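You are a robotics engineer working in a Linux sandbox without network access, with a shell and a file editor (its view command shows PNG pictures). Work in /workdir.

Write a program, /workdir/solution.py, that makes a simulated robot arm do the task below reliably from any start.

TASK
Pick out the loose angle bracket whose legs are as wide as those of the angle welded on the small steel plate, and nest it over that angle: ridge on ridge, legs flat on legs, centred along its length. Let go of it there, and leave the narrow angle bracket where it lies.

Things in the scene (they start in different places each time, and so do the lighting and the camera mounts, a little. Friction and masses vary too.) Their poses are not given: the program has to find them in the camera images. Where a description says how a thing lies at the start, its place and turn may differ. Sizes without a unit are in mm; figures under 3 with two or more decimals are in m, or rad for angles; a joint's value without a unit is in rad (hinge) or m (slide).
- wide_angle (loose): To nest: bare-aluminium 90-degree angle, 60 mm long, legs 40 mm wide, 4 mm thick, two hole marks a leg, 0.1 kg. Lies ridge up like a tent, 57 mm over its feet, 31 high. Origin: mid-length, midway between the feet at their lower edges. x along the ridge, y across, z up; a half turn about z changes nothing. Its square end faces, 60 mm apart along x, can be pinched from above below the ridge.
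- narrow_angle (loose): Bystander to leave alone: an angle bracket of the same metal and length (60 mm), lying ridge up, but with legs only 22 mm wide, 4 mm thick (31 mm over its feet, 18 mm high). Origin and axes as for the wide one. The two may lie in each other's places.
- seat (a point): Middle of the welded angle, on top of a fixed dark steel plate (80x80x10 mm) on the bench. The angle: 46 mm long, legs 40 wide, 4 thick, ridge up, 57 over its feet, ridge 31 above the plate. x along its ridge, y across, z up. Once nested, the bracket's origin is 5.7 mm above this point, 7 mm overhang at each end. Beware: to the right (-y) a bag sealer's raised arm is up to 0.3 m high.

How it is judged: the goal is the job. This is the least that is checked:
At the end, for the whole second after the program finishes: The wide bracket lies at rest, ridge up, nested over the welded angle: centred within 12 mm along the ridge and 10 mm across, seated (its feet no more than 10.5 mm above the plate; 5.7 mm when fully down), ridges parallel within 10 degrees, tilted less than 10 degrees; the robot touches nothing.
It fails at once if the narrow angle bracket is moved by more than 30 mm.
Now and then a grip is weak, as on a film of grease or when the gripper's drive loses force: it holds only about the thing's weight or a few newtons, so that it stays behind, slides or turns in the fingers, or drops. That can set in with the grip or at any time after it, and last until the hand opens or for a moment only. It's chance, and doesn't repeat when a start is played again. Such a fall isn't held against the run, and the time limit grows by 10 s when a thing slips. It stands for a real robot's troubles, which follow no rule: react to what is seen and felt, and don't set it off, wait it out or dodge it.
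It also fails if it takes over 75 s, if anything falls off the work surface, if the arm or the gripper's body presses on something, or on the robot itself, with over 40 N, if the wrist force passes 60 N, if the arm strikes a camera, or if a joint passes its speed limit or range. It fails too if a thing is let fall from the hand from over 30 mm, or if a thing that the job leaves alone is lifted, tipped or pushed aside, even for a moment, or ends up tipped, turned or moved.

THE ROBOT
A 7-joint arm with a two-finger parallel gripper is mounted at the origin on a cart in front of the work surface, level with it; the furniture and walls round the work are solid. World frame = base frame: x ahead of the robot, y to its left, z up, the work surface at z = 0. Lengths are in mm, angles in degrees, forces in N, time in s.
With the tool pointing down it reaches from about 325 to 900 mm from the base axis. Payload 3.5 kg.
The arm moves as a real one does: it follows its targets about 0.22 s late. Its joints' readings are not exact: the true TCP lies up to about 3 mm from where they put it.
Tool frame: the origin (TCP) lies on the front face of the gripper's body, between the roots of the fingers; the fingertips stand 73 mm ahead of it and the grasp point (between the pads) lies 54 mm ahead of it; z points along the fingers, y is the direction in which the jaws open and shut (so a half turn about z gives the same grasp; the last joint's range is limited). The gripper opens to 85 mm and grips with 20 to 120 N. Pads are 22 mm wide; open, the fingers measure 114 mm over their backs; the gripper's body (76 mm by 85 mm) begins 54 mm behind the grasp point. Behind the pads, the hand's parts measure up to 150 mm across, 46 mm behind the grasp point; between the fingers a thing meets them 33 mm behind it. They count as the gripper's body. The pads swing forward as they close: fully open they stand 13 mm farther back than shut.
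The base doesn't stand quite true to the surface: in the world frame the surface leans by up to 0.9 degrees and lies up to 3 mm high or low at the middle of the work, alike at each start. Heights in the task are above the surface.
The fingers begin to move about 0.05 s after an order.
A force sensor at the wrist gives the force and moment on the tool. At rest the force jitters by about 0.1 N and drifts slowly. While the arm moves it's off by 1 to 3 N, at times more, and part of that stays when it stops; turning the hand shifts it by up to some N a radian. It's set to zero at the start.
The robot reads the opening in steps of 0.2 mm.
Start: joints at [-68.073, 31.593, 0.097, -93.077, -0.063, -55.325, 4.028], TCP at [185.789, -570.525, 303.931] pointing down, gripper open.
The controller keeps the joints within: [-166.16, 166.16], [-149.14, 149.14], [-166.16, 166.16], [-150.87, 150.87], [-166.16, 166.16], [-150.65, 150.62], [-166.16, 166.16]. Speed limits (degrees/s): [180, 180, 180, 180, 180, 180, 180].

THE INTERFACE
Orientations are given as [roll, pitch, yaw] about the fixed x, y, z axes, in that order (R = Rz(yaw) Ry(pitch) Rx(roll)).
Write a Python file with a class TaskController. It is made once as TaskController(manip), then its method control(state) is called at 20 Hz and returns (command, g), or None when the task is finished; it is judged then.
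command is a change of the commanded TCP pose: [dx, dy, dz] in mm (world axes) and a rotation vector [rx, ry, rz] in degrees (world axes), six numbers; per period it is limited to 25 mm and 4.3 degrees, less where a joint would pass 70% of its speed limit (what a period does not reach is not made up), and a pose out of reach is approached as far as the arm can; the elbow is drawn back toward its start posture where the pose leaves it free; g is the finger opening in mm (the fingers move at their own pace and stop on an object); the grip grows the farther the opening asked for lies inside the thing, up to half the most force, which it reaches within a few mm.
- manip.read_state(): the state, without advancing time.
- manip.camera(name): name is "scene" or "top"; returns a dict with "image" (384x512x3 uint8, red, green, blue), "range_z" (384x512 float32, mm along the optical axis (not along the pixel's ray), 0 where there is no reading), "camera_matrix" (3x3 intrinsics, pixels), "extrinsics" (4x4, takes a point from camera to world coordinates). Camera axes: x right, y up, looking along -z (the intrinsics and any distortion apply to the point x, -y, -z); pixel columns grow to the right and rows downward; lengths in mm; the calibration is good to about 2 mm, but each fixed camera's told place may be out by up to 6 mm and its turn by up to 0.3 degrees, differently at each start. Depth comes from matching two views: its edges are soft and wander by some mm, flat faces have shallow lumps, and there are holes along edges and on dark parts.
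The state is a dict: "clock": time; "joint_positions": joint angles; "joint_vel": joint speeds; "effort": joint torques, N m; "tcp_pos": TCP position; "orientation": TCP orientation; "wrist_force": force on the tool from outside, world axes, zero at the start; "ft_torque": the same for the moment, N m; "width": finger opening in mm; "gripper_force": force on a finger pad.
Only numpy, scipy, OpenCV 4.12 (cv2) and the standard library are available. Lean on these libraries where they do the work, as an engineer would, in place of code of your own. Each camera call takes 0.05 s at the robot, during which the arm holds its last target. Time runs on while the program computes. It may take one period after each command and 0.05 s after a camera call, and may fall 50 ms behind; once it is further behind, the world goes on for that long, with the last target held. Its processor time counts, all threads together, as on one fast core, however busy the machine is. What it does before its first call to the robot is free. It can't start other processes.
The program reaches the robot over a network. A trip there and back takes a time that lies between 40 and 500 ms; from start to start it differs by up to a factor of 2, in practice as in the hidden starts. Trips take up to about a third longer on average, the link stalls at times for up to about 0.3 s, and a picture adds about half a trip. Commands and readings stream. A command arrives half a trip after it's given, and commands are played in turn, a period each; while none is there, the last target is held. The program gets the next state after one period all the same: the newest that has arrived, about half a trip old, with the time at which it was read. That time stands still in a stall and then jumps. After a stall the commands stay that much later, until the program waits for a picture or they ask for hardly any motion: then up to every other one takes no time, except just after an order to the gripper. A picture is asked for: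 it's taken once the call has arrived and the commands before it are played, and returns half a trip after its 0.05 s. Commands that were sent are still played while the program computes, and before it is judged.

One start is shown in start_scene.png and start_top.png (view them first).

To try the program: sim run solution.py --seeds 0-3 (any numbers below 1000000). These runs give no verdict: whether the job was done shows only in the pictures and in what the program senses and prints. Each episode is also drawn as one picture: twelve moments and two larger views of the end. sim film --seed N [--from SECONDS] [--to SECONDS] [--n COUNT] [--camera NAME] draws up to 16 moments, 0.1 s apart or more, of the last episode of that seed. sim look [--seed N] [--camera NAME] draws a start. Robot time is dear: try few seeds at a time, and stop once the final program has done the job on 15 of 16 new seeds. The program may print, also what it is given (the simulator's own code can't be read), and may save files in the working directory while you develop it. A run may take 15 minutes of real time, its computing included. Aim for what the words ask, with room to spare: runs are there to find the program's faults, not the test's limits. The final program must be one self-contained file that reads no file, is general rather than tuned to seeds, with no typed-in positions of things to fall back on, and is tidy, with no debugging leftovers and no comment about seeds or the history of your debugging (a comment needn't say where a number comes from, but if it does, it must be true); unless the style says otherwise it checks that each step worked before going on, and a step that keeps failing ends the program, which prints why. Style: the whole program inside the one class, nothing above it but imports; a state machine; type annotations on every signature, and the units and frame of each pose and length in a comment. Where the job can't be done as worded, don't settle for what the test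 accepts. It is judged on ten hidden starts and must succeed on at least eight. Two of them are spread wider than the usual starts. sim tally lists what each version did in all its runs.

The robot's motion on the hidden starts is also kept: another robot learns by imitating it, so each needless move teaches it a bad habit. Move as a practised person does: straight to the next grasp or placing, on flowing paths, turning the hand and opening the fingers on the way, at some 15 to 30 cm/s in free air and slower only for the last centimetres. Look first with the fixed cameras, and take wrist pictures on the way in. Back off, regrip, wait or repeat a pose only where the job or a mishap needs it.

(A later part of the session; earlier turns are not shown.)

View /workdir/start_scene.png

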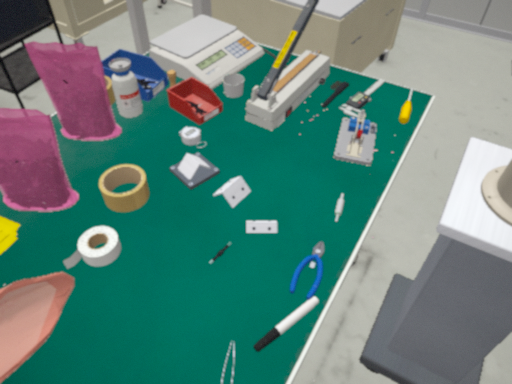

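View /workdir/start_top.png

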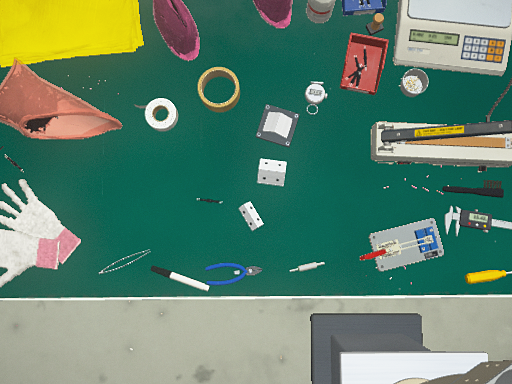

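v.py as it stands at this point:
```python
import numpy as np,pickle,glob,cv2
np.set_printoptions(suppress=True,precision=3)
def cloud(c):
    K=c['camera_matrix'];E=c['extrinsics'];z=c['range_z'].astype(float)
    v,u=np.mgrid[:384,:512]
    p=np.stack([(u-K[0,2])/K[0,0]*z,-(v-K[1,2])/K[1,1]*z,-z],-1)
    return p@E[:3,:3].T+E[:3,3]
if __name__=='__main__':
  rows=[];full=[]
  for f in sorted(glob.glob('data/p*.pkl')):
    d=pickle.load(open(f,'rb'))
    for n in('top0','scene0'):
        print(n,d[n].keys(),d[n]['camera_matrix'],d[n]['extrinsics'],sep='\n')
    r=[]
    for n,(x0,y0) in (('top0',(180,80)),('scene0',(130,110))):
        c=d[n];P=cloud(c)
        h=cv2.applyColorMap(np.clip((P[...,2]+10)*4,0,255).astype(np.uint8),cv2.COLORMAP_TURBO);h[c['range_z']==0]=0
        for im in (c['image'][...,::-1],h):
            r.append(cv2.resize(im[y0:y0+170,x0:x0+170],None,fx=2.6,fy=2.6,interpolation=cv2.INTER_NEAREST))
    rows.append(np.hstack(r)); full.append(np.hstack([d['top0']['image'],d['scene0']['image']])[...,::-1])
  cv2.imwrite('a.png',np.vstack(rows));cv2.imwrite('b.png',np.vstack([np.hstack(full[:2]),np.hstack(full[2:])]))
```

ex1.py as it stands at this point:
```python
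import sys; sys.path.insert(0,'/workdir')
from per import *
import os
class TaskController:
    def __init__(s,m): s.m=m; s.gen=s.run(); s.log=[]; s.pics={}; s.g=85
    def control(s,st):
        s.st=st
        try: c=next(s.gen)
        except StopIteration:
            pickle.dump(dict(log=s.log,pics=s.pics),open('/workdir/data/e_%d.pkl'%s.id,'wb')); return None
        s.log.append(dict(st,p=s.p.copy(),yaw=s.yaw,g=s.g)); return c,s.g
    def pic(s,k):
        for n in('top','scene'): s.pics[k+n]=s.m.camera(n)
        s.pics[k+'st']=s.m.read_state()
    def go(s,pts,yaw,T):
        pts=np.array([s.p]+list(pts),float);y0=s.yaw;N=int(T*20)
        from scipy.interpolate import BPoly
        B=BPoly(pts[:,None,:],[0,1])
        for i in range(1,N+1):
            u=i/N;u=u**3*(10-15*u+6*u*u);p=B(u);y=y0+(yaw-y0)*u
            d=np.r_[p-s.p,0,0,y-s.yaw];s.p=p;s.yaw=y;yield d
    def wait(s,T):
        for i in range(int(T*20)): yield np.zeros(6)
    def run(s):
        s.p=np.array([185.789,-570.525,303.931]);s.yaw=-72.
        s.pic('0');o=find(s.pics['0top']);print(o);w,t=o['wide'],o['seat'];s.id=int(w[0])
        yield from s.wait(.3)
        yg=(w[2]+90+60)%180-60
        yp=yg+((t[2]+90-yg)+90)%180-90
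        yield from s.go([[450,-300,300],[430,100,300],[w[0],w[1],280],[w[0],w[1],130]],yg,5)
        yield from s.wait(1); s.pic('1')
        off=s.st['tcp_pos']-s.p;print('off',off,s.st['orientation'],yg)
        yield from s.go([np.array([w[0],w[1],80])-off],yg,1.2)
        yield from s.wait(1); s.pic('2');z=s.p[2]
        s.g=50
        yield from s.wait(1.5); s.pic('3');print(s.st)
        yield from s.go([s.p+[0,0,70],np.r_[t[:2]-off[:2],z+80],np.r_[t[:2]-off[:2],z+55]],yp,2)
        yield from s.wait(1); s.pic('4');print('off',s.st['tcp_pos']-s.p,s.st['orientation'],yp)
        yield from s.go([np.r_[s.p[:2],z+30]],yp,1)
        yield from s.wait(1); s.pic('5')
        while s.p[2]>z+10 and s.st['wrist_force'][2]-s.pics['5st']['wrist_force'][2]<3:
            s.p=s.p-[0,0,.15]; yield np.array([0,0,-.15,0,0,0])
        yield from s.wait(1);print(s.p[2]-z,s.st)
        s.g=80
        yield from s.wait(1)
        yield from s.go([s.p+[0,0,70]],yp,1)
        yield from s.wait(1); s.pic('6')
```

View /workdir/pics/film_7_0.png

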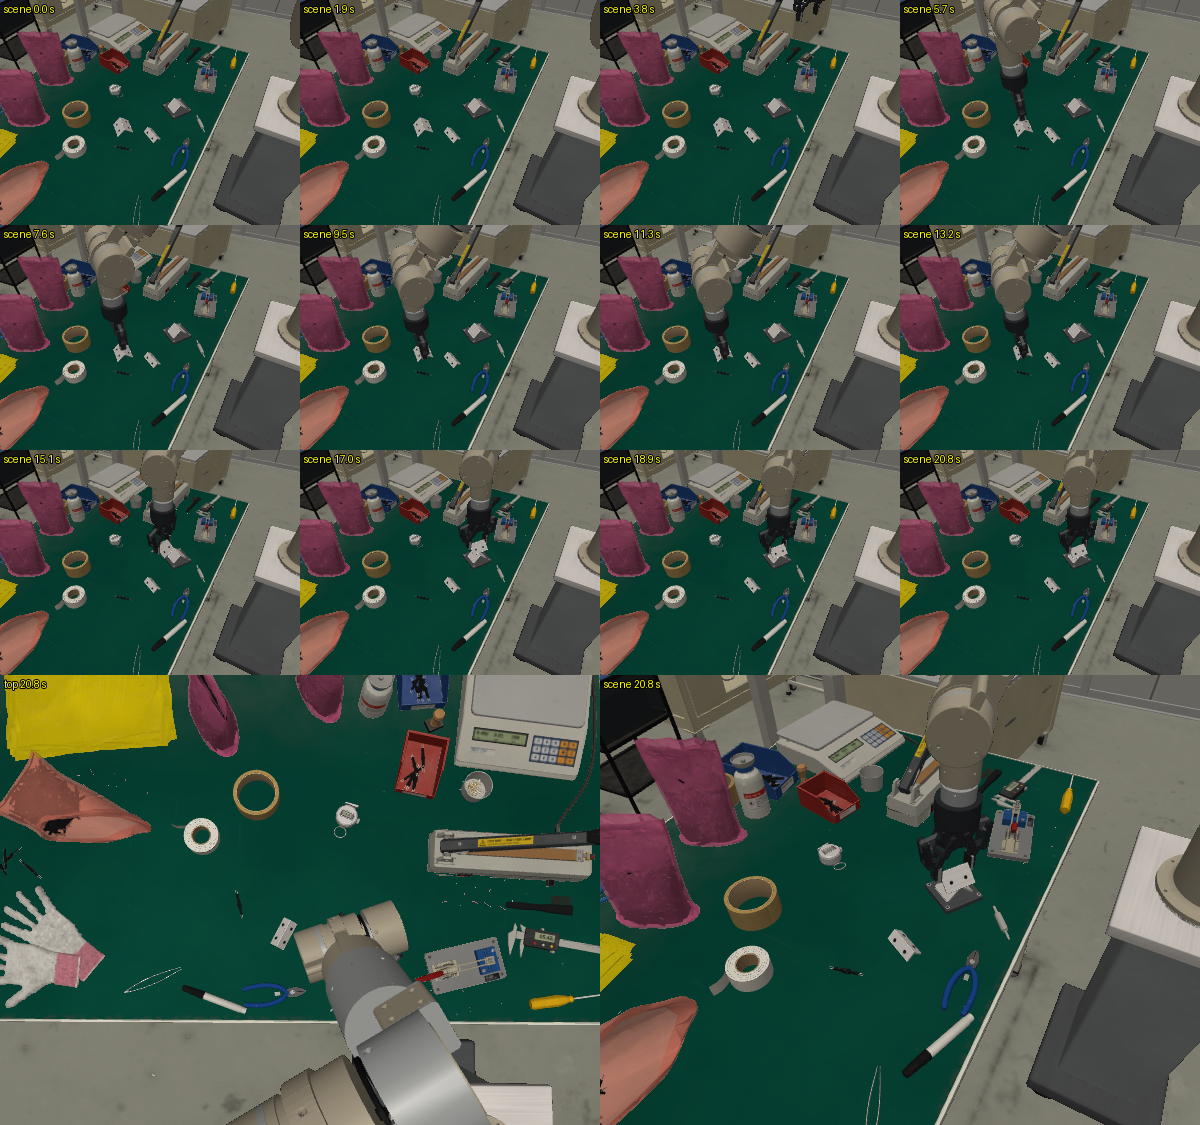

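```bash
cd /workdir; python3 - <<'E'
s=open('ex1.py').read()
s=s.replace("s.pics[k+'st']=s.m.read_state()","s.pics[k+'st']=s.m.read_state()\n        if k in '45': pickle.dump(dict(log=s.log,pics=s.pics),open('/workdir/data/e_%d.pkl'%s.id,'wb'))")
s=s.replace("z+30]","z+36]").replace("s.p=s.p-[0,0,.15]; yield np.array([0,0,-.15,0,0,0])","s.p=s.p-[0,0,.1]; yield np.array([0,0,-.1,0,0,0])")
s=s.replace("s.st['wrist_force'][2]-s.pics['5st']['wrist_force'][2]<3","np.linalg.norm(s.st['wrist_force']-s.pics['5st']['wrist_force'])<3")
s=s.replace("        s.log.append(","        if '5st' in s.pics and s.g<60 and np.linalg.norm(st['wrist_force']-s.pics['5st']['wrist_force'])>2: print(st['clock'],s.p[2].round(2),st['tcp_pos'],st['wrist_force'],st['ft_torque'])\n        s.log.append(")
open('ex1.py','w').write(s)
E
sim run ex1.py --seeds 0-1; ls data
```

```text
seed 0: ran (27.37 s)
  peaks (forces smoothed over 0.04 s; joint_speed as a share of its limit): {'wrist_N': 12.63, 'joint_speed': 0.28}
  printed:
    {'wide': array([555.59 , 393.064, -40.753]), 'seat': array([427.585, 219.745,  56.443])}
    off [-0.025  0.026 -0.017] [-179.996   -0.004   49.286] 49.247154235839844
    {'clock': 12.5583, 'joint_positions': array([ 35.878,  53.468,   4.872, -87.875,  -6.264, -38.855,  -5.608]), 'joint_vel': array([ 0.591,  0.151, -0.845,  0.476,  1.09 , -0.153, -0.819]), 'effort': array([  3.324, -79.865,  -9.018,  13.161,   0.066,  -0.484,  -0.128]), 'tcp_pos': array([555.987, 393.278,  80.528]), 'orientation': array([179.976,  -0.066,  49.291]), 'wrist_force': array([-8.173, -9.075,  6.026]), 'ft_torque': array([-0.26 ,  0.35 ,  0.113]), 'gripper_force': 64.68805839584093, 'width': 58.17}
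    off [ 0.051 -0.021  0.039] [-179.996   -0.008  -33.527] -33.557430267333984
    20.95 114.52 [427.42  219.67  115.654] [-8.952  2.226  4.894] [0.64  1.225 0.016]
    20.9917 114.42 [427.437 219.666 115.627] [-8.972  2.126  5.202] [0.638 1.244 0.024]
    21.05 114.42 [427.446 219.637 115.548] [-9.061  2.16   5.892] [0.64  1.263 0.023]
    21.1 114.42 [427.477 219.623 115.497] [-9.02   2.214  6.499] [0.644 1.284 0.028]
    21.15 114.42 [427.493 219.617 115.436] [-8.988  2.255  6.992] [0.65  1.305 0.02 ]
    21.2 114.42 [427.503 219.608 115.383] [-9.138  2.147  7.727] [0.641 1.323 0.028]
    21.25 114.42 [427.535 219.599 115.333] [-9.09   2.082  8.218] [0.642 1.344 0.028]
    21.3 114.42 [427.55  219.583 115.286] [-9.302  2.323  8.807] [0.648 1.37  0.024]
    21.35 114.42 [427.572 219.564 115.233] [-9.396  2.011  9.56 ] [0.647 1.394 0.032]
    21.4 114.42 [427.591 219.57  115.19 ] [-9.413  2.304 10.105] [0.649 1.424 0.036]
    21.45 114.42 [427.603 219.561 115.135] [-9.404  2.06  10.631] [0.648 1.434 0.033]
    21.4917 114.42 [427.605 219.552 115.106] [-9.68   2.213 10.783] [0.654 1.45  0.033]
    21.55 114.42 [427.614 219.54  115.1  ] [-9.833  2.316 11.074] [0.66  1.45  0.029]
    21.6 114.42 [427.612 219.551 115.078] [-9.491  2.084 11.218] [0.661 1.469 0.033]
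    21.65 114.42 [427.612 219.53  115.078] [-9.582  2.3   11.165] [0.656 1.468 0.027]
    21.7 114.42 [427.611 219.552 115.076] [-9.722  2.098 11.265] [0.655 1.46  0.033]
    21.75 114.42 [427.637 219.556 115.073] [-9.682  2.359 11.215] [0.65  1.471 0.028]
    21.7917 114.42 [427.624 219.547 115.077] [-9.604  2.233 11.33 ] [0.657 1.474 0.036]
    21.8417 114.42 [427.626 219.542 115.068] [-9.571  2.16  11.368] [0.66  1.469 0.03 ]
    21.8917 114.42 [427.613 219.535 115.061] [-9.738  2.189 11.152] [0.657 1.475 0.038]
    21.95 114.42 [427.629 219.556 115.066] [-9.72   2.085 11.306] [0.648 1.471 0.032]
    22.0 114.42 [427.634 219.528 115.061] [-9.715  2.177 11.413] [0.65  1.479 0.029]
    34.40000000000009 {'clock': 22.05, 'joint_positions': array([  36.601,   42.077,   -6.54 , -115.733,   11.344,  -22.787,
             54.8  ]), 'joint_vel': array([-0.305, -0.17 ,  0.514, -0.16 , -0.994,  0.24 ,  1.036]), 'effort': array([ -5.133, -68.88 ,  -6.383,   6.547,  -1.899,   2.009,   0.116]), 'tcp_pos': array([427.618, 219.532, 115.055]), 'orientation': array([179.987,  -0.003, -33.524]), 'wrist_force': array([-9.692,  2.127, 11.403]), 'ft_torque': array([0.65 , 1.474, 0.031]), 'gripper_force': 65.2366721098224, 'width': 58.17}
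seed 1: ran (29.12 s)
  peaks (forces smoothed over 0.04 s; joint_speed as a share of its limit): {'wrist_N': 25.59, 'joint_speed': 0.27}
  printed:
    {'wide': array([589.085, 329.313,  12.739]), 'seat': array([454.152, 275.841, -59.18 ])}
    off [-0.058  0.061 -0.027] [-179.994   -0.01   102.782] 102.73924541473389
    {'clock': 13.2583, 'joint_positions': array([ 29.393,  52.92 ,   5.539, -89.241,  -7.181, -38.12 , -64.369]), 'joint_vel': array([ 0.597,  0.232, -1.222,  0.52 ,  1.569, -0.125, -1.226]), 'effort': array([  3.349, -79.076,  -8.657,  12.921,   0.113,  -0.443,  -0.129]), 'tcp_pos': array([589.557, 329.454,  80.58 ]), 'orientation': array([179.935,  -0.014, 102.784]), 'wrist_force': array([-5.512,  8.138,  6.581]), 'ft_torque': array([0.059, 0.096, 0.099]), 'gripper_force': 64.7910509131907, 'width': 58.17}
    off [ 0.051 -0.036  0.044] [179.999  -0.008  30.849] 30.819536209106445
    22.4083 114.43 [454.865 275.492 117.304] [-4.743  6.633 23.834] [0.016 0.538 0.124]
    22.475 114.33 [454.91  275.484 117.244] [-4.776  6.714 24.678] [0.019 0.549 0.128]
    22.5333 114.33 [454.946 275.496 117.217] [-5.068  6.692 25.354] [0.022 0.566 0.138]
    22.5833 114.33 [456.19  276.267 116.892] [6.623 9.376 2.537] [ 0.31  -0.879  0.125]
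    22.6333 114.33 [456.992 277.115 115.904] [4.379 9.546 6.953] [ 0.508 -0.946  0.172]
    22.675 114.33 [456.909 277.138 116.173] [3.949 9.334 3.111] [ 0.53  -0.817  0.153]
    22.7333 114.33 [456.922 277.164 116.155] [3.257 9.278 8.868] [ 0.475 -0.749  0.149]
    22.7833 114.33 [456.926 277.161 116.051] [ 3.411 10.192  8.744] [ 0.607 -0.767  0.156]
    22.8333 114.33 [456.957 277.183 116.027] [3.455 9.913 9.944] [ 0.536 -0.768  0.151]
    22.875 114.33 [456.971 277.159 115.971] [ 3.229 10.142 11.092] [ 0.568 -0.718  0.152]
    22.925 114.33 [457.015 277.166 115.907] [ 3.209 10.112 12.141] [ 0.566 -0.701  0.148]
    22.975 114.33 [457.049 277.204 115.839] [ 3.046 10.168 12.985] [ 0.576 -0.675  0.141]
    23.0333 114.33 [457.086 277.216 115.782] [ 2.824 10.249 13.933] [ 0.578 -0.649  0.138]
    23.075 114.33 [457.109 277.2   115.753] [ 2.746 10.492 14.327] [ 0.576 -0.649  0.139]
    23.1333 114.33 [457.115 277.197 115.741] [ 2.675 10.246 14.467] [ 0.571 -0.636  0.141]
    23.175 114.33 [457.113 277.189 115.746] [ 2.707 10.281 14.508] [ 0.571 -0.633  0.137]
    23.225 114.33 [457.115 277.213 115.726] [ 2.842 10.23  14.426] [ 0.567 -0.64   0.134]
    23.2833 114.33 [457.132 277.207 115.72 ] [ 2.587 10.377 14.428] [ 0.57  -0.64   0.144]
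    23.325 114.33 [457.126 277.195 115.715] [ 2.621 10.22  14.399] [ 0.567 -0.636  0.136]
    23.375 114.33 [457.129 277.216 115.721] [ 2.71  10.169 14.613] [ 0.573 -0.632  0.139]
    23.425 114.33 [457.14  277.206 115.712] [ 2.687 10.28  14.582] [ 0.569 -0.635  0.141]
    23.475 114.33 [457.118 277.195 115.702] [ 2.694 10.208 14.42 ] [ 0.561 -0.633  0.139]
    34.3000000000001 {'clock': 23.5333, 'joint_positions': array([  39.185,   44.063,   -5.181, -108.568,    7.706,  -27.248,
             -2.262]), 'joint_vel': array([-0.441, -0.205,  0.511, -0.264, -1.106,  0.073,  0.811]), 'effort': array([ -3.411, -68.987,  -4.193,   2.658,  -0.935,  -0.755,   0.156]), 'tcp_pos': array([457.14 , 277.218, 115.716]), 'orientation': array([179.955,  -0.453,  30.908]), 'wrist_force': array([ 2.701, 10.178, 14.456]), 'ft_torque': array([ 0.56 , -0.637,  0.138]), 'gripper_force': 65.60879917728016, 'width': 58.17}
seed 0 drawn, picture: /workdir/pics/film_9_0.png
seed 1 drawn, picture: /workdir/pics/film_9_1.png
2 run
e_555.pkl
e_589.pkl
p0_866.pkl
p1_862.pkl
p2_865.pkl
p3_864.pkl
```

```bash
cd /workdir; cat > v2.py <<'E'
from v import *
def proj(c,p):
    q=(np.array(p)-c['extrinsics'][:3,3])@c['extrinsics'][:3,:3];K=c['camera_matrix']
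    return K[0,2]+K[0,0]*q[0]/-q[2],K[1,2]+K[1,1]*q[1]/q[2]
rows=[]
for f in sorted(glob.glob('data/e_*.pkl')):
    d=pickle.load(open(f,'rb'));r=[];r2=[]
    for k in '123456':
        c=d['pics'][k+'scene'];p=d['pics'][('3' if k<'4' else '5')+'st']['tcp_pos']-[0,0,50]
        u,v=map(int,proj(c,p));P=cloud(c)
        h=cv2.applyColorMap(np.clip((P[...,2]+10)*2,0,255).astype(np.uint8),cv2.COLORMAP_TURBO);h[c['range_z']==0]=0
        for rr,im in((r,c['image'][...,::-1]),(r2,h)): rr.append(cv2.resize(im[v-50:v+40,u-40:u+40],None,fx=4,fy=4,interpolation=cv2.INTER_NEAREST))
    rows+=[np.hstack(r),np.hstack(r2)]
    if '555' in f:
      for l in d['log'][:12]+d['log'][12:420:3]: print(round(l['clock'],2),l['p'].round(1),l['tcp_pos'].round(1),l['wrist_force'].round(1),l['g'],l['width'],round(l['gripper_force'],1))
cv2.imwrite('a.png',np.vstack(rows))
E
python3 v2.py
```

View /workdir/a.png

```text
0.0 [ 185.8 -570.5  303.9] [ 185.8 -567.4  296.8] [0. 0. 0.] 85 85.47 0.0
0.8 [ 185.8 -570.5  303.9] [ 185.9 -567.4  296.7] [-0.   0.1 -0.1] 85 85.47 0.0
0.85 [ 185.8 -570.5  303.9] [ 185.9 -567.4  296.7] [ 0.1 -0.1 -0.1] 85 85.47 0.0
0.89 [ 185.8 -570.5  303.9] [ 185.9 -567.4  296.7] [ 0.1 -0.1 -0.1] 85 85.47 0.0
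0.94 [ 185.8 -570.5  303.9] [ 185.9 -567.4  296.7] [ 0.  -0.2 -0.2] 85 85.47 0.0
1.0 [ 185.8 -570.5  303.9] [ 185.9 -567.4  296.7] [ 0.2  0.  -0.3] 85 85.47 0.0
1.04 [ 185.8 -570.5  303.9] [ 185.9 -567.4  296.7] [0.1 0.  0. ] 85 85.47 0.0
1.1 [ 185.9 -570.4  303.9] [ 185.9 -567.4  296.7] [ 0.1  0.  -0.2] 85 85.05 0.0
1.15 [ 186.1 -570.2  303.9] [ 185.9 -567.4  296.7] [ 0.2  0.  -0.2] 85 85.05 0.0
1.18 [ 186.4 -569.9  303.9] [ 185.9 -567.4  296.7] [ 0.2 -0.1 -0.2] 85 85.05 0.0
1.24 [ 187.  -569.3  303.9] [ 185.9 -567.4  296.7] [ 0.1  0.1 -0.1] 85 85.05 0.0
1.3 [ 187.9 -568.4  303.9] [ 185.9 -567.4  296.7] [ 0.1 -0.  -0.2] 85 85.05 0.0
1.34 [ 189.  -567.2  303.9] [ 185.9 -567.4  296.7] [ 0.2  0.  -0.3] 85 85.05 0.0
1.5 [ 194.7 -561.2  303.8] [ 185.9 -567.4  296.7] [ 0.1  0.1 -0.1] 85 85.05 0.0
1.65 [ 204.2 -550.9  303.7] [ 185.9 -567.3  297. ] [ 0.2  0.4 -0.2] 85 85.05 0.0
1.8 [ 217.7 -535.4  303.5] [ 188.1 -567.3  300.8] [-0.3  0.2 -0.3] 85 85.05 0.0
1.95 [ 235.1 -514.   303.2] [ 192.2 -563.5  302.9] [ 0.8 -0.1 -0.6] 85 85.05 0.0
2.1 [ 255.7 -486.1  302.8] [ 199.4 -555.6  303.4] [-0.5 -0.1  0.6] 85 85.05 0.0
2.25 [ 278.7 -451.2  302.4] [ 210.5 -542.9  303.6] [ 0.1 -0.3  0.8] 85 85.05 0.0
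2.4 [ 303.2 -409.3  301.9] [ 226.6 -524.5  303.5] [-0.6 -0.4 -1.3] 85 85.05 0.0
2.55 [ 328.  -360.4  301.3] [ 245.8 -500.2  303.3] [-1.3 -0.1 -0.2] 85 85.05 0.0
2.7 [ 352.3 -305.   300.4] [ 267.6 -469.2  303.2] [-1.5  1.2 -1.5] 85 85.05 0.0
2.85 [ 375.6 -244.   299.2] [ 291.6 -431.3  303. ] [-0.9 -1.7  1.1] 85 85.05 0.0
3.0 [ 397.3 -178.5  297.4] [ 316.5 -386.4  302.7] [-3.8 -3.2  1. ] 85 85.05 0.0
3.15 [ 417.5 -110.2  294.9] [ 341.5 -334.7  302.2] [-2.1  0.  -0.6] 85 85.05 0.0
3.3 [436.1 -40.9 291.3] [ 365.7 -277.   301.4] [-2.8 -1.7 -0.5] 85 85.05 0.0
3.45 [453.5  27.5 286.5] [ 388.6 -214.3  300.1] [-4.9 -0.9  1.7] 85 85.05 0.0
3.6 [469.6  92.8 280.2] [ 409.8 -148.1  298.1] [-6.1 -0.3 -2.6] 85 85.05 0.0
3.74 [484.7 153.5 272.3] [428.3 -83.9 295.5] [-5.5 -2.7 -0.8] 85 85.05 0.0
3.89 [498.6 207.9 262.5] [445.5 -15.8 291.6] [-5.2 -1.8 -2.1] 85 85.05 0.0
4.05 [511.3 255.1 251.1] [463.7  54.5 285.9] [-5.9 -2.7  0.8] 85 85.05 0.0
4.2 [522.5 294.3 238. ] [478.9 117.6 278.7] [-5.3 -5.   1.5] 85 85.05 0.0
4.35 [532.  325.7 223.8] [492.8 175.5 269.7] [-7.1 -4.7 -1.7] 85 85.05 0.0
4.5 [539.8 349.6 209. ] [505.5 226.9 258.8] [-7.7 -3.9 -1.5] 85 85.05 0.0
4.64 [545.7 366.8 194. ] [516.2 268.6 247. ] [-6.1 -4.4 -0.5] 85 85.05 0.0
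4.8 [549.9 378.4 179.5] [526.7 306.9 232.3] [-8.8 -6.7 -1.1] 85 85.05 0.0
4.95 [552.6 385.6 166.3] [535.  335.1 217.5] [-7.5 -6.1  0.1] 85 85.05 0.0
5.09 [554.2 389.8 154.8] [541.2 355.2 203.1] [-8.9 -6.8 -1.8] 85 85.05 0.0
5.25 [555.1 391.8 145.4] [546.2 371.  187.3] [-7.9 -9.8  0.7] 85 85.05 0.0
5.4 [555.4 392.7 138.4] [549.1 381.9 173.3] [-9.1 -6.9 -1.6] 85 85.05 0.0
5.55 [555.6 393.  133.8] [551.5 387.7 160.8] [-8.2 -8.   1.1] 85 85.05 0.0
5.7 [555.6 393.1 131.2] [553.6 390.7 150.6] [-7.9 -9.1  0.5] 85 85.05 0.0
5.85 [555.6 393.1 130.2] [555.1 391.9 142.7] [-7.6 -9.4 -0.4] 85 85.05 0.0
6.0 [555.6 393.1 130. ] [555.4 392.6 136.8] [-7.1 -8.7  0.5] 85 85.05 0.0
6.14 [555.6 393.1 130. ] [555.5 392.9 133.3] [-8.2 -9.1 -0.1] 85 85.05 0.0
6.3 [555.6 393.1 130. ] [555.6 393.1 131.2] [-8.1 -9.7 -0.2] 85 85.05 0.0
6.44 [555.6 393.1 130. ] [555.6 393.1 130.5] [-7.9 -9.2 -0.3] 85 85.05 0.0
6.6 [555.6 393.1 130. ] [555.6 393.1 130.2] [-7.8 -9.4 -0.1] 85 85.05 0.0
6.75 [555.6 393.1 130. ] [555.6 393.1 130.1] [-7.7 -9.2  0.1] 85 85.05 0.0
6.9 [555.6 393.1 130. ] [555.6 393.1 130. ] [-8.  -9.4  0.1] 85 85.05 0.0
7.05 [555.6 393.1 130. ] [555.6 393.1 130. ] [-7.8 -9.3 -0. ] 85 85.05 0.0
8.07 [555.6 393.1 128.2] [555.6 393.  130. ] [-7.6 -9.1 -0.1] 85 85.05 0.0
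8.22 [555.6 393.1 122.4] [555.6 393.1 130. ] [-7.7 -9.3 -0. ] 85 85.05 0.0
8.38 [555.6 393.1 112.7] [555.7 393.  130. ] [-7.7 -9.3 -0.3] 85 85.05 0.0
8.53 [555.6 393.  101.1] [555.7 393.1 128.9] [-7.8 -9.  -0.1] 85 85.05 0.0
8.68 [555.6 393.   90.5] [555.7 393.2 124.4] [-7.7 -9.8 -0.4] 85 85.05 0.0
8.83 [555.6 393.   83.2] [555.6 393.2 116. ] [-8.  -9.2 -0.8] 85 85.05 0.0
8.98 [555.6 393.   80.3] [555.4 393.1 105.5] [-8.1 -9.8  0.7] 85 85.05 0.0
9.13 [555.6 393.   80. ] [555.5 393.   95.2] [-7.4 -9.8  0.4] 85 85.05 0.0
9.28 [555.6 393.   80. ] [555.4 393.   86.8] [-7.6 -9.5 -0.3] 85 85.05 0.0
9.43 [555.6 393.   80. ] [555.5 393.   82.2] [-7.8 -9.1  0.1] 85 85.05 0.0
9.58 [555.6 393.   80. ] [555.7 393.1  80.9] [-7.7 -9.4 -0.2] 85 85.05 0.0
9.73 [555.6 393.   80. ] [555.7 393.2  80.5] [-7.8 -9.4 -0.2] 85 85.05 0.0
9.88 [555.6 393.   80. ] [555.7 393.1  80.2] [-7.8 -9.6 -0.2] 85 85.05 0.0
10.03 [555.6 393.   80. ] [555.7 393.1  80.1] [-7.7 -9.3 -0.2] 85 85.05 0.0
11.12 [555.6 393.   80. ] [555.6 393.   80. ] [-7.9 -9.4 -0. ] 50 85.05 0.0
11.27 [555.6 393.   80. ] [555.6 393.   80. ] [-7.8 -9.3 -0. ] 50 85.05 0.0
11.42 [555.6 393.   80. ] [555.7 393.   80. ] [-7.9 -9.6 -0.1] 50 79.38000000000001 0.0
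11.57 [555.6 393.   80. ] [555.6 393.1  80.1] [-10.8  -8.   28.1] 50 58.59 46.7
11.71 [555.6 393.   80. ] [556.  393.2  80.6] [-7.8 -9.2  2. ] 50 58.17 64.4
11.85 [555.6 393.   80. ] [556.  393.2  80.5] [-8.  -9.   5.9] 50 58.17 64.7
12.02 [555.6 393.   80. ] [556.  393.3  80.5] [-8.1 -9.1  6. ] 50 58.17 64.7
12.16 [555.6 393.   80. ] [556.  393.3  80.5] [-8.2 -8.9  6. ] 50 58.17 64.7
12.32 [555.6 393.   80. ] [556.  393.3  80.5] [-8.1 -9.1  6. ] 50 58.17 64.7
12.46 [555.6 393.   80. ] [556.  393.3  80.5] [-8.2 -9.   6. ] 50 58.17 64.7
13.49 [555.6 393.   80.3] [556.  393.3  80.5] [-8.2 -9.   6.1] 50 58.17 64.7
13.64 [555.5 392.9  83.3] [556.  393.3  80.5] [-8.1 -9.2  6. ] 50 58.17 64.7
13.78 [554.4 391.4  91.6] [556.  393.3  80.5] [-8.2 -8.9  6.1] 50 58.17 64.7
13.93 [549.5 384.8 104.6] [556.  393.3  80.6] [-7.8 -8.8  4.6] 50 58.17 64.7
14.09 [537.7 368.8 119.8] [554.8 392.4  80.8] [-8.5 -8.8 -0.8] 50 58.17 64.2
14.24 [517.5 341.5 133.6] [553.9 391.3  86.8] [-8.  -8.8 -2. ] 50 58.17 64.2
14.39 [491.6 306.4 143.1] [551.7 387.7  98.8] [-7.2 -8.5 -1.2] 50 58.17 64.2
14.54 [465.7 271.3 147.2] [542.5 375.7 112.5] [-7.4 -7.4 -1.3] 50 58.17 64.2
14.69 [445.5 244.  146.5] [526.6 354.3 126.9] [-7.7 -6.1 -1.1] 50 58.17 64.2
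14.83 [433.7 227.9 143. ] [505.6 325.7 138.1] [-9.7 -4.  -2.7] 50 58.17 64.2
14.97 [428.8 221.4 139. ] [482.3 293.8 145.2] [-8.9 -2.9 -1. ] 50 58.17 64.2
15.14 [427.7 219.9 136.2] [457.5 260.2 147.7] [-9.2 -2.2 -1. ] 50 58.17 64.2
15.29 [427.6 219.7 135.1] [442.  239.3 145.9] [-6.8 -1.2 -1.9] 50 58.17 64.2
15.44 [427.6 219.7 135. ] [433.7 228.1 143. ] [-4.8 -1.6 -0.4] 50 58.17 64.2
15.58 [427.6 219.7 135. ] [430.4 223.6 140. ] [-5.  -2.  -1.2] 50 58.17 64.2
15.73 [427.6 219.7 135. ] [429.  222.  137.8] [-3.7 -0.1 -0.9] 50 58.17 64.2
15.89 [427.6 219.7 135. ] [428.1 220.4 136.1] [-4.2 -0.5 -1.3] 50 58.17 64.2
16.04 [427.6 219.7 135. ] [427.6 219.9 134.9] [-4.3 -0.7 -1.2] 50 58.17 64.2
16.18 [427.6 219.7 135. ] [427.7 219.7 135. ] [-4.5 -0.6 -1.1] 50 58.17 64.2
16.34 [427.6 219.7 135. ] [427.7 219.7 135.1] [-4.4 -0.5 -1.3] 50 58.17 64.2
17.42 [427.6 219.7 134.9] [427.6 219.7 135. ] [-4.5 -0.6 -1.4] 50 58.17 64.2
17.57 [427.6 219.7 133.1] [427.6 219.7 135. ] [-4.5 -0.4 -1.4] 50 58.17 64.2
17.7 [427.6 219.7 129. ] [427.6 219.7 135. ] [-4.4 -0.5 -1.2] 50 58.17 64.2
17.87 [427.6 219.7 123.7] [427.6 219.7 134.9] [-4.4 -0.4 -1.2] 50 58.17 64.2
18.02 [427.6 219.7 119.1] [427.7 219.8 134. ] [-4.9 -0.4 -1.4] 50 58.17 64.2
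18.17 [427.6 219.7 116.5] [427.9 219.9 131.4] [-4.4 -0.6 -1.5] 50 58.17 64.2
18.32 [427.6 219.7 116. ] [427.7 219.7 126.5] [-4.4 -0.4 -1. ] 50 58.17 64.2
18.47 [427.6 219.7 116. ] [427.6 219.6 121.5] [-4.4 -0.5 -1.7] 50 58.17 64.2
18.6 [427.6 219.7 116. ] [427.6 219.6 118.4] [-5.  -0.1 -1.1] 50 58.17 64.2
18.77 [427.6 219.7 116. ] [427.2 219.8 116.7] [-6.1  0.2  1.3] 50 58.17 64.4
18.92 [427.6 219.7 116. ] [427.2 219.9 116. ] [-6.4  1.1  2.9] 50 58.17 64.5
19.07 [427.6 219.7 116. ] [427.2 219.9 115.8] [-7.2  1.4  3.4] 50 58.17 64.6
19.21 [427.6 219.7 116. ] [427.2 219.9 115.8] [-7.6  1.7  2.8] 50 58.17 64.6
19.37 [427.6 219.7 115.9] [427.2 219.8 115.9] [-8.1  1.9  2.5] 50 58.17 64.6
20.39 [427.6 219.7 115.6] [427.3 219.7 116. ] [-8.7  2.2  2.5] 50 58.17 64.6
20.55 [427.6 219.7 115.3] [427.4 219.7 116. ] [-8.7  2.3  2.3] 50 58.17 64.6
20.7 [427.6 219.7 115. ] [427.3 219.7 115.9] [-8.6  2.3  2.6] 50 58.17 64.6
20.84 [427.6 219.7 114.7] [427.4 219.7 115.8] [-8.7  2.2  3.8] 50 58.17 64.6
20.99 [427.6 219.7 114.4] [427.4 219.7 115.6] [-9.   2.1  5.2] 50 58.17 64.7
21.15 [427.6 219.7 114.4] [427.5 219.6 115.4] [-9.   2.3  7. ] 50 58.17 64.9
21.3 [427.6 219.7 114.4] [427.5 219.6 115.3] [-9.3  2.3  8.8] 50 58.17 65.0
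21.45 [427.6 219.7 114.4] [427.6 219.6 115.1] [-9.4  2.1 10.6] 50 58.17 65.2
21.6 [427.6 219.7 114.4] [427.6 219.6 115.1] [-9.5  2.1 11.2] 50 58.17 65.2
21.75 [427.6 219.7 114.4] [427.6 219.6 115.1] [-9.7  2.4 11.2] 50 58.17 65.2
21.89 [427.6 219.7 114.4] [427.6 219.5 115.1] [-9.7  2.2 11.2] 50 58.17 65.2
22.05 [427.6 219.7 114.4] [427.6 219.5 115.1] [-9.7  2.1 11.4] 80 58.17 65.2
22.2 [427.6 219.7 114.4] [427.6 219.5 115.1] [-9.6  2.1 11.4] 80 58.17 65.2
22.35 [427.6 219.7 114.4] [427.6 219.5 115.1] [-9.7  2.3 11.3] 80 58.17 65.2
22.5 [427.6 219.7 114.4] [429.1 219.  114.9] [-4.4 -0.5 -0.2] 80 75.6 0.1
22.65 [427.6 219.7 114.4] [428.5 219.5 114.4] [-4.6 -0.6  0. ] 80 80.00999999999999 0.0
22.78 [427.6 219.7 114.4] [428.1 219.6 114.4] [-4.4 -0.6 -0.3] 80 80.00999999999999 0.0
22.95 [427.6 219.7 114.4] [427.8 219.7 114.4] [-4.5 -0.3 -0.1] 80 80.00999999999999 0.0
23.08 [427.6 219.7 115. ] [427.7 219.7 114.4] [-4.5 -0.5 -0.1] 80 80.00999999999999 0.0
23.25 [427.6 219.7 121.7] [427.6 219.7 114.4] [-4.4 -0.5 -0. ] 80 80.00999999999999 0.0
23.39 [427.6 219.7 136.6] [427.5 219.6 114.4] [-4.5 -0.4 -0.2] 80 80.00999999999999 0.0
23.55 [427.6 219.7 155.9] [427.5 219.7 114.7] [-4.2 -0.4 -0.2] 80 80.00999999999999 0.0
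23.69 [427.6 219.7 173. ] [427.1 219.5 118.1] [-6.  -0.8 -0.4] 80 80.00999999999999 0.0
23.85 [427.6 219.7 182.6] [427.1 219.4 129.6] [-3.8  0.3  0.2] 80 80.00999999999999 0.0
23.99 [427.6 219.7 184.4] [427.7 219.7 145.8] [-4.8 -0.7 -0.1] 80 80.00999999999999 0.0
24.13 [427.6 219.7 184.4] [427.9 220.  162.6] [-4.5 -0.1  0.3] 80 80.00999999999999 0.0
24.3 [427.6 219.7 184.4] [427.9 220.  176.9] [-4.  -0.4 -0. ] 80 80.00999999999999 0.0
24.45 [427.6 219.7 184.4] [427.6 219.8 182.1] [-4.9 -0.8  0.2] 80 80.00999999999999 0.0
24.59 [427.6 219.7 184.4] [427.4 219.5 183.4] [-4.3 -0.3  0.4] 80 80.00999999999999 0.0
24.75 [427.6 219.7 184.4] [427.5 219.4 184.1] [-4.8 -0.6 -0.1] 80 80.00999999999999 0.0
24.9 [427.6 219.7 184.4] [427.8 219.8 184.3] [-4.6 -0.3 -0.2] 80 80.00999999999999 0.0
```

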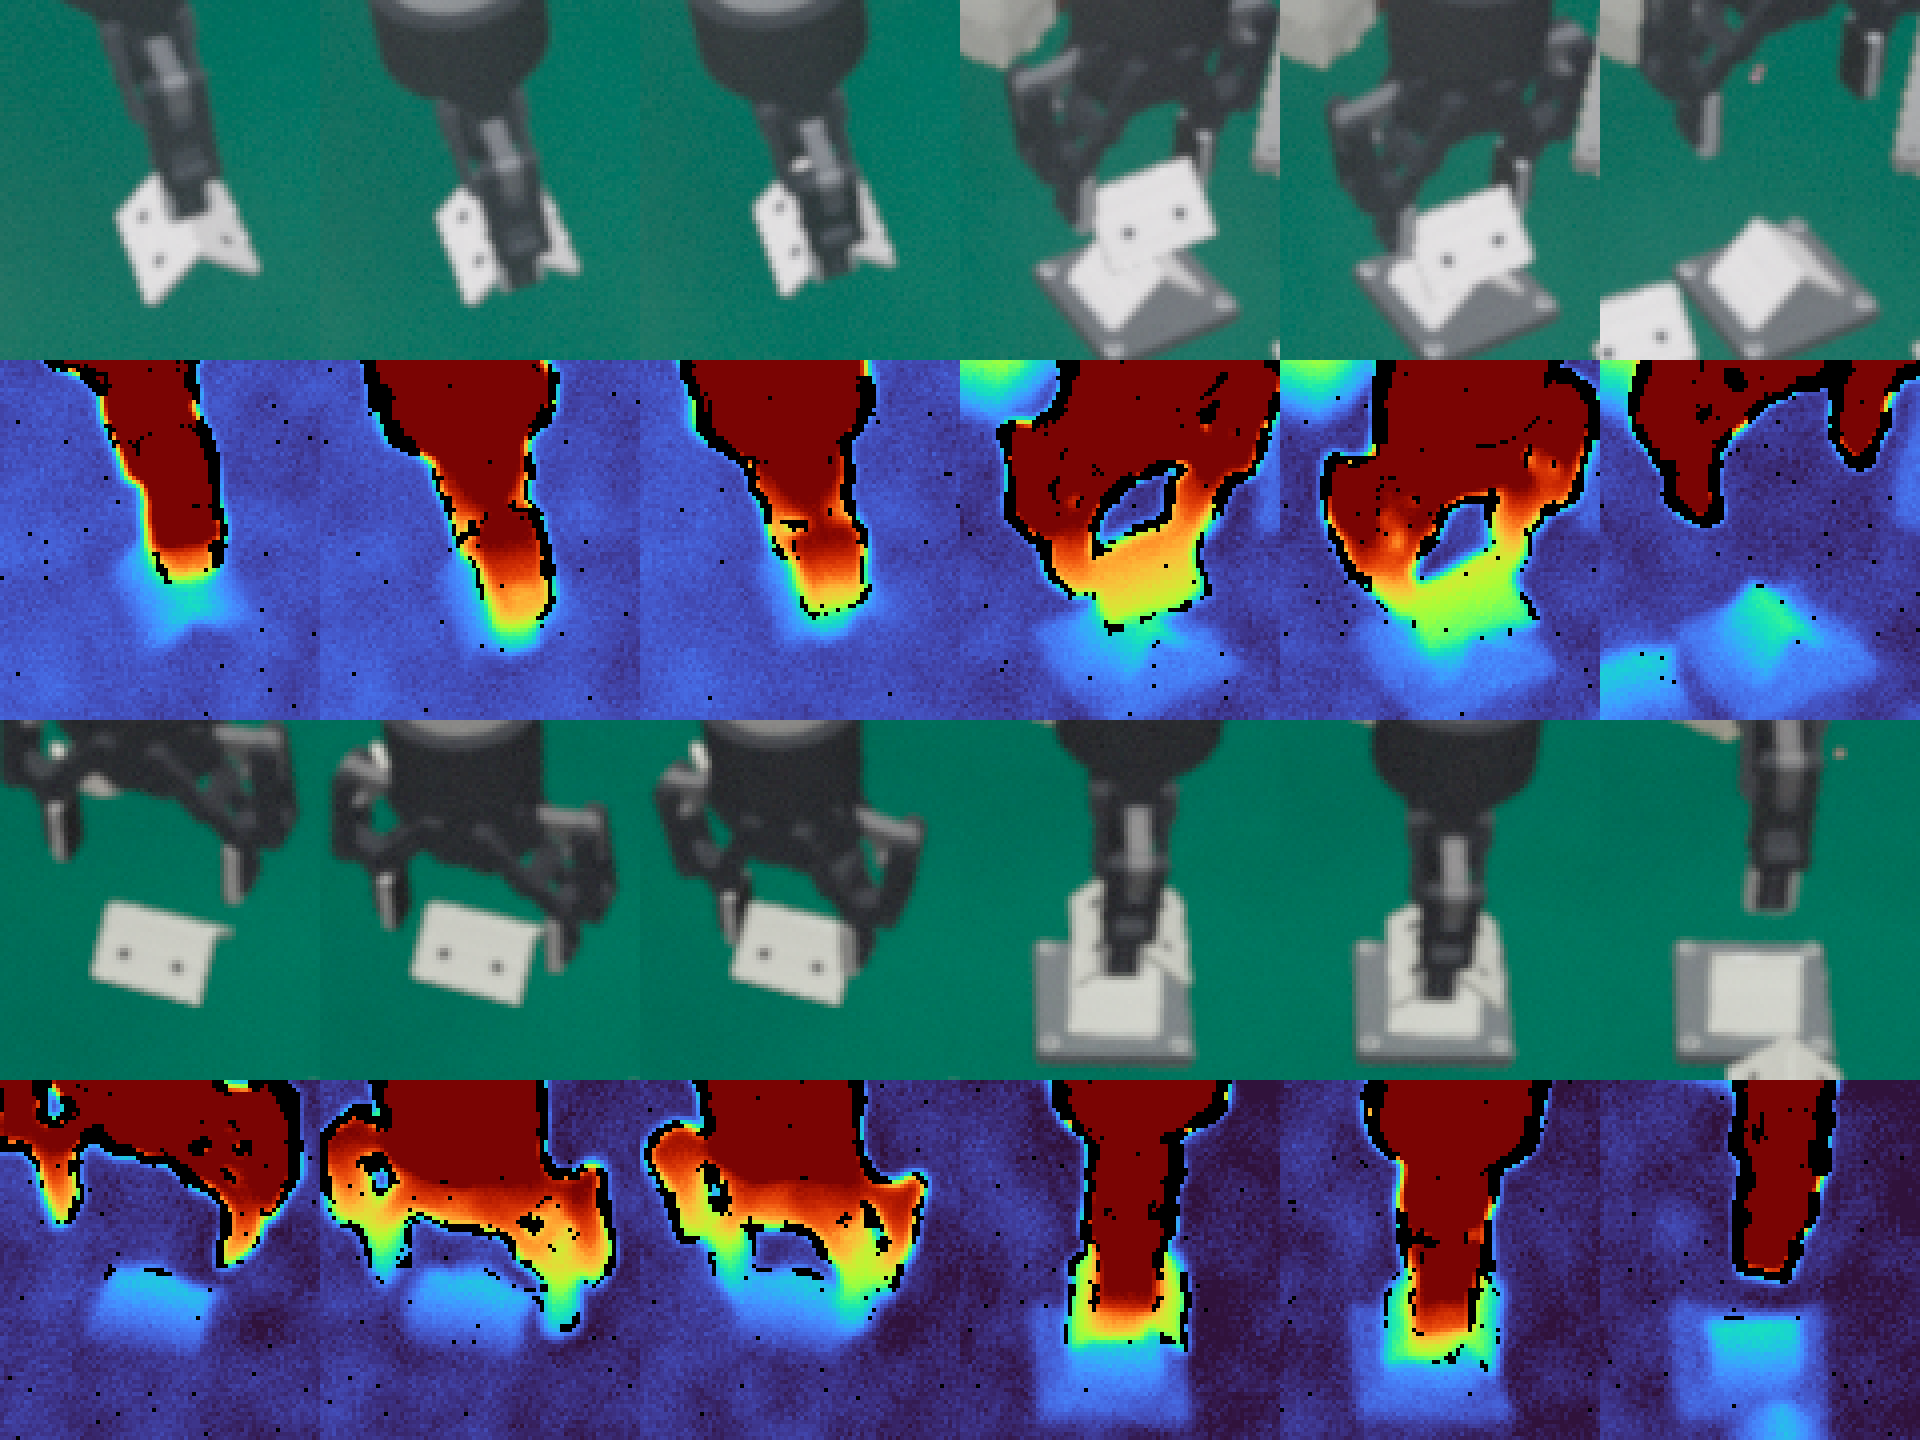

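```bash
cd /workdir; python3 - <<'E'
s=open('ex1.py').read()
s=s[:s.index("        yield from s.wait(1); s.pic('1')")]
s+='''        yield from s.go([np.array([w[0],w[1],80])],yg,1.2)
        yield from s.wait(.8)
        def pr(): print(s.g,s.p[2].round(1),s.st['tcp_pos'][2].round(2),s.st['width'],round(s.st['gripper_force'],1),s.st['wrist_force'].round(1))
        for g in (70,62,60,59.5,59,58.5,58,57,56):
            s.g=g; yield from s.wait(.7); pr()
        s.g=70; yield from s.wait(.5)
        for g in(66,63,61,60,59,58.5): s.g=g; yield np.zeros(6)
        yield from s.wait(.8);pr()
        i=0
        while s.p[2]>75 and s.st['wrist_force'][2]<42:
            s.p=s.p-[0,0,.06]; yield np.array([0,0,-.06,0,0,0]); i+=1
            if i%6==0: pr()
        s.g=80; yield from s.wait(.5)
'''
open('ex2.py','w').write(s.replace("'/workdir/data/e_%d.pkl'","'/tmp/x%d.pkl'"))
E
sim run ex2.py --seeds 0-1
```

```text
seed 0: ran (22.27 s, 0.05 s of it while the program computed)
  peaks (forces smoothed over 0.04 s; joint_speed as a share of its limit): {'wrist_N': 35.71, 'joint_speed': 0.28}
  printed:
    {'wide': array([555.59 , 393.064, -40.753]), 'seat': array([427.585, 219.745,  56.443])}
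    70 80.0 79.99 69.93 0.0 [-7.6 -9.3 -0.1]
    62 80.0 80.0 61.95 0.2 [-8.1 -9.   0.3]
    60 80.0 79.97 60.06 0.8 [-8.1 -9.3  0.4]
    59.5 80.0 80.08 59.64000000000001 11.1 [-8.2 -9.2  1.7]
    59 80.0 80.1 59.43000000000001 22.0 [-8.9 -9.3  3.7]
    58.5 80.0 80.19 59.01 32.8 [-9.3 -9.3  5.4]
    58 80.0 80.28 58.800000000000004 43.6 [-9.4 -9.4  6.1]
    57 80.0 80.43 58.17 63.0 [-9.5 -9.3  7.2]
    56 80.0 80.43 58.17 63.0 [-9.5 -9.4  6.9]
    58.5 80.0 80.03 59.01 33.1 [-7.6 -9.6  0.8]
    58.5 79.6 80.05 59.01 33.1 [-7.5 -9.7 -0.3]
    58.5 79.3 80.05 59.01 33.1 [-7.9 -9.6 -0.2]
    58.5 78.9 79.97 59.01 33.5 [-8.9 -9.3  4.2]
    58.5 78.6 79.9 59.01 33.8 [-9.8 -9.6  7.7]
    58.5 78.2 79.86 59.01 34.0 [-10.6  -9.6  10. ]
    58.5 77.8 79.82 59.01 34.2 [-11.3  -9.6  12.3]
    58.5 77.5 79.79 59.01 34.4 [-11.9 -10.   14.7]
    58.5 77.1 79.75 59.01 34.6 [-12.6 -10.1  17. ]
    58.5 76.8 79.71 59.01 34.8 [-13.5 -10.3  19.5]
    58.5 76.4 79.68 59.01 35.0 [-14.2 -10.7  22. ]
    58.5 76.0 79.66 59.01 35.2 [-15.  -10.7  24.4]
    58.5 75.7 79.63 59.01 35.4 [-15.6 -10.8  26.9]
    58.5 75.3 79.59 59.01 35.6 [-16.6 -11.   29.3]
    58.5 75.0 79.56 59.01 35.9 [-17.  -11.3  31.8]
seed 1: ran (22.52 s)
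  peaks (forces smoothed over 0.04 s; joint_speed as a share of its limit): {'wrist_N': 36.75, 'joint_speed': 0.26}
  printed:
    {'wide': array([589.085, 329.313,  12.739]), 'seat': array([454.152, 275.841, -59.18 ])}
    70 80.0 79.99 69.93 0.0 [-5.4  7.9  0.1]
    62 80.0 79.98 61.95 0.0 [-5.4  7.8  0.3]
    60 80.0 80.05 60.06 1.1 [-5.3  8.   0.8]
    59.5 80.0 80.11 59.64000000000001 10.6 [-5.7  8.2  2.9]
    59 80.0 80.15 59.43000000000001 21.0 [-6.4  8.4  5.6]
    58.5 80.0 80.25 59.01 31.4 [-6.6  8.2  6.4]
    58 80.0 80.34 58.800000000000004 41.9 [-6.9  8.2  7. ]
    57 80.0 80.51 58.17 62.6 [-7.   8.3  8. ]
    56 80.0 80.52 58.17 62.6 [-7.   8.2  8. ]
    58.5 80.0 80.15 59.01 31.8 [-5.2  7.9  0.7]
    58.5 79.6 80.15 59.01 31.8 [-5.1  7.9  0.5]
    58.5 79.3 80.13 59.01 31.9 [-5.4  7.9  2.3]
    58.5 78.9 80.05 59.01 32.3 [-6.1  7.9  6.1]
    58.5 78.6 80.0 59.01 32.5 [-6.6  7.9  8.5]
    58.5 78.2 79.96 59.01 32.6 [-7.3  7.9 10.6]
    58.5 77.8 79.94 59.01 32.8 [-7.8  8.  13.1]
    58.5 77.5 79.89 59.01 33.0 [-8.4  7.9 15.4]
    58.5 77.1 79.85 59.01 33.2 [-9.2  7.9 17.8]
    58.5 76.8 79.84 59.01 33.4 [-9.8  7.8 20.2]
    58.5 76.4 79.79 59.01 33.6 [-10.6   7.7  22.5]
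    58.5 76.0 79.75 59.01 33.8 [-11.2   7.5  25.1]
    58.5 75.7 79.72 59.01 34.0 [-12.    7.6  27.6]
    58.5 75.3 79.71 59.01 34.2 [-12.9   7.5  30. ]
    58.5 75.0 79.67 59.01 34.5 [-13.7   7.4  32.5]
seed 0 drawn, picture: /workdir/pics/film_11_0.png
seed 1 drawn, picture: /workdir/pics/film_11_1.png
2 run
```

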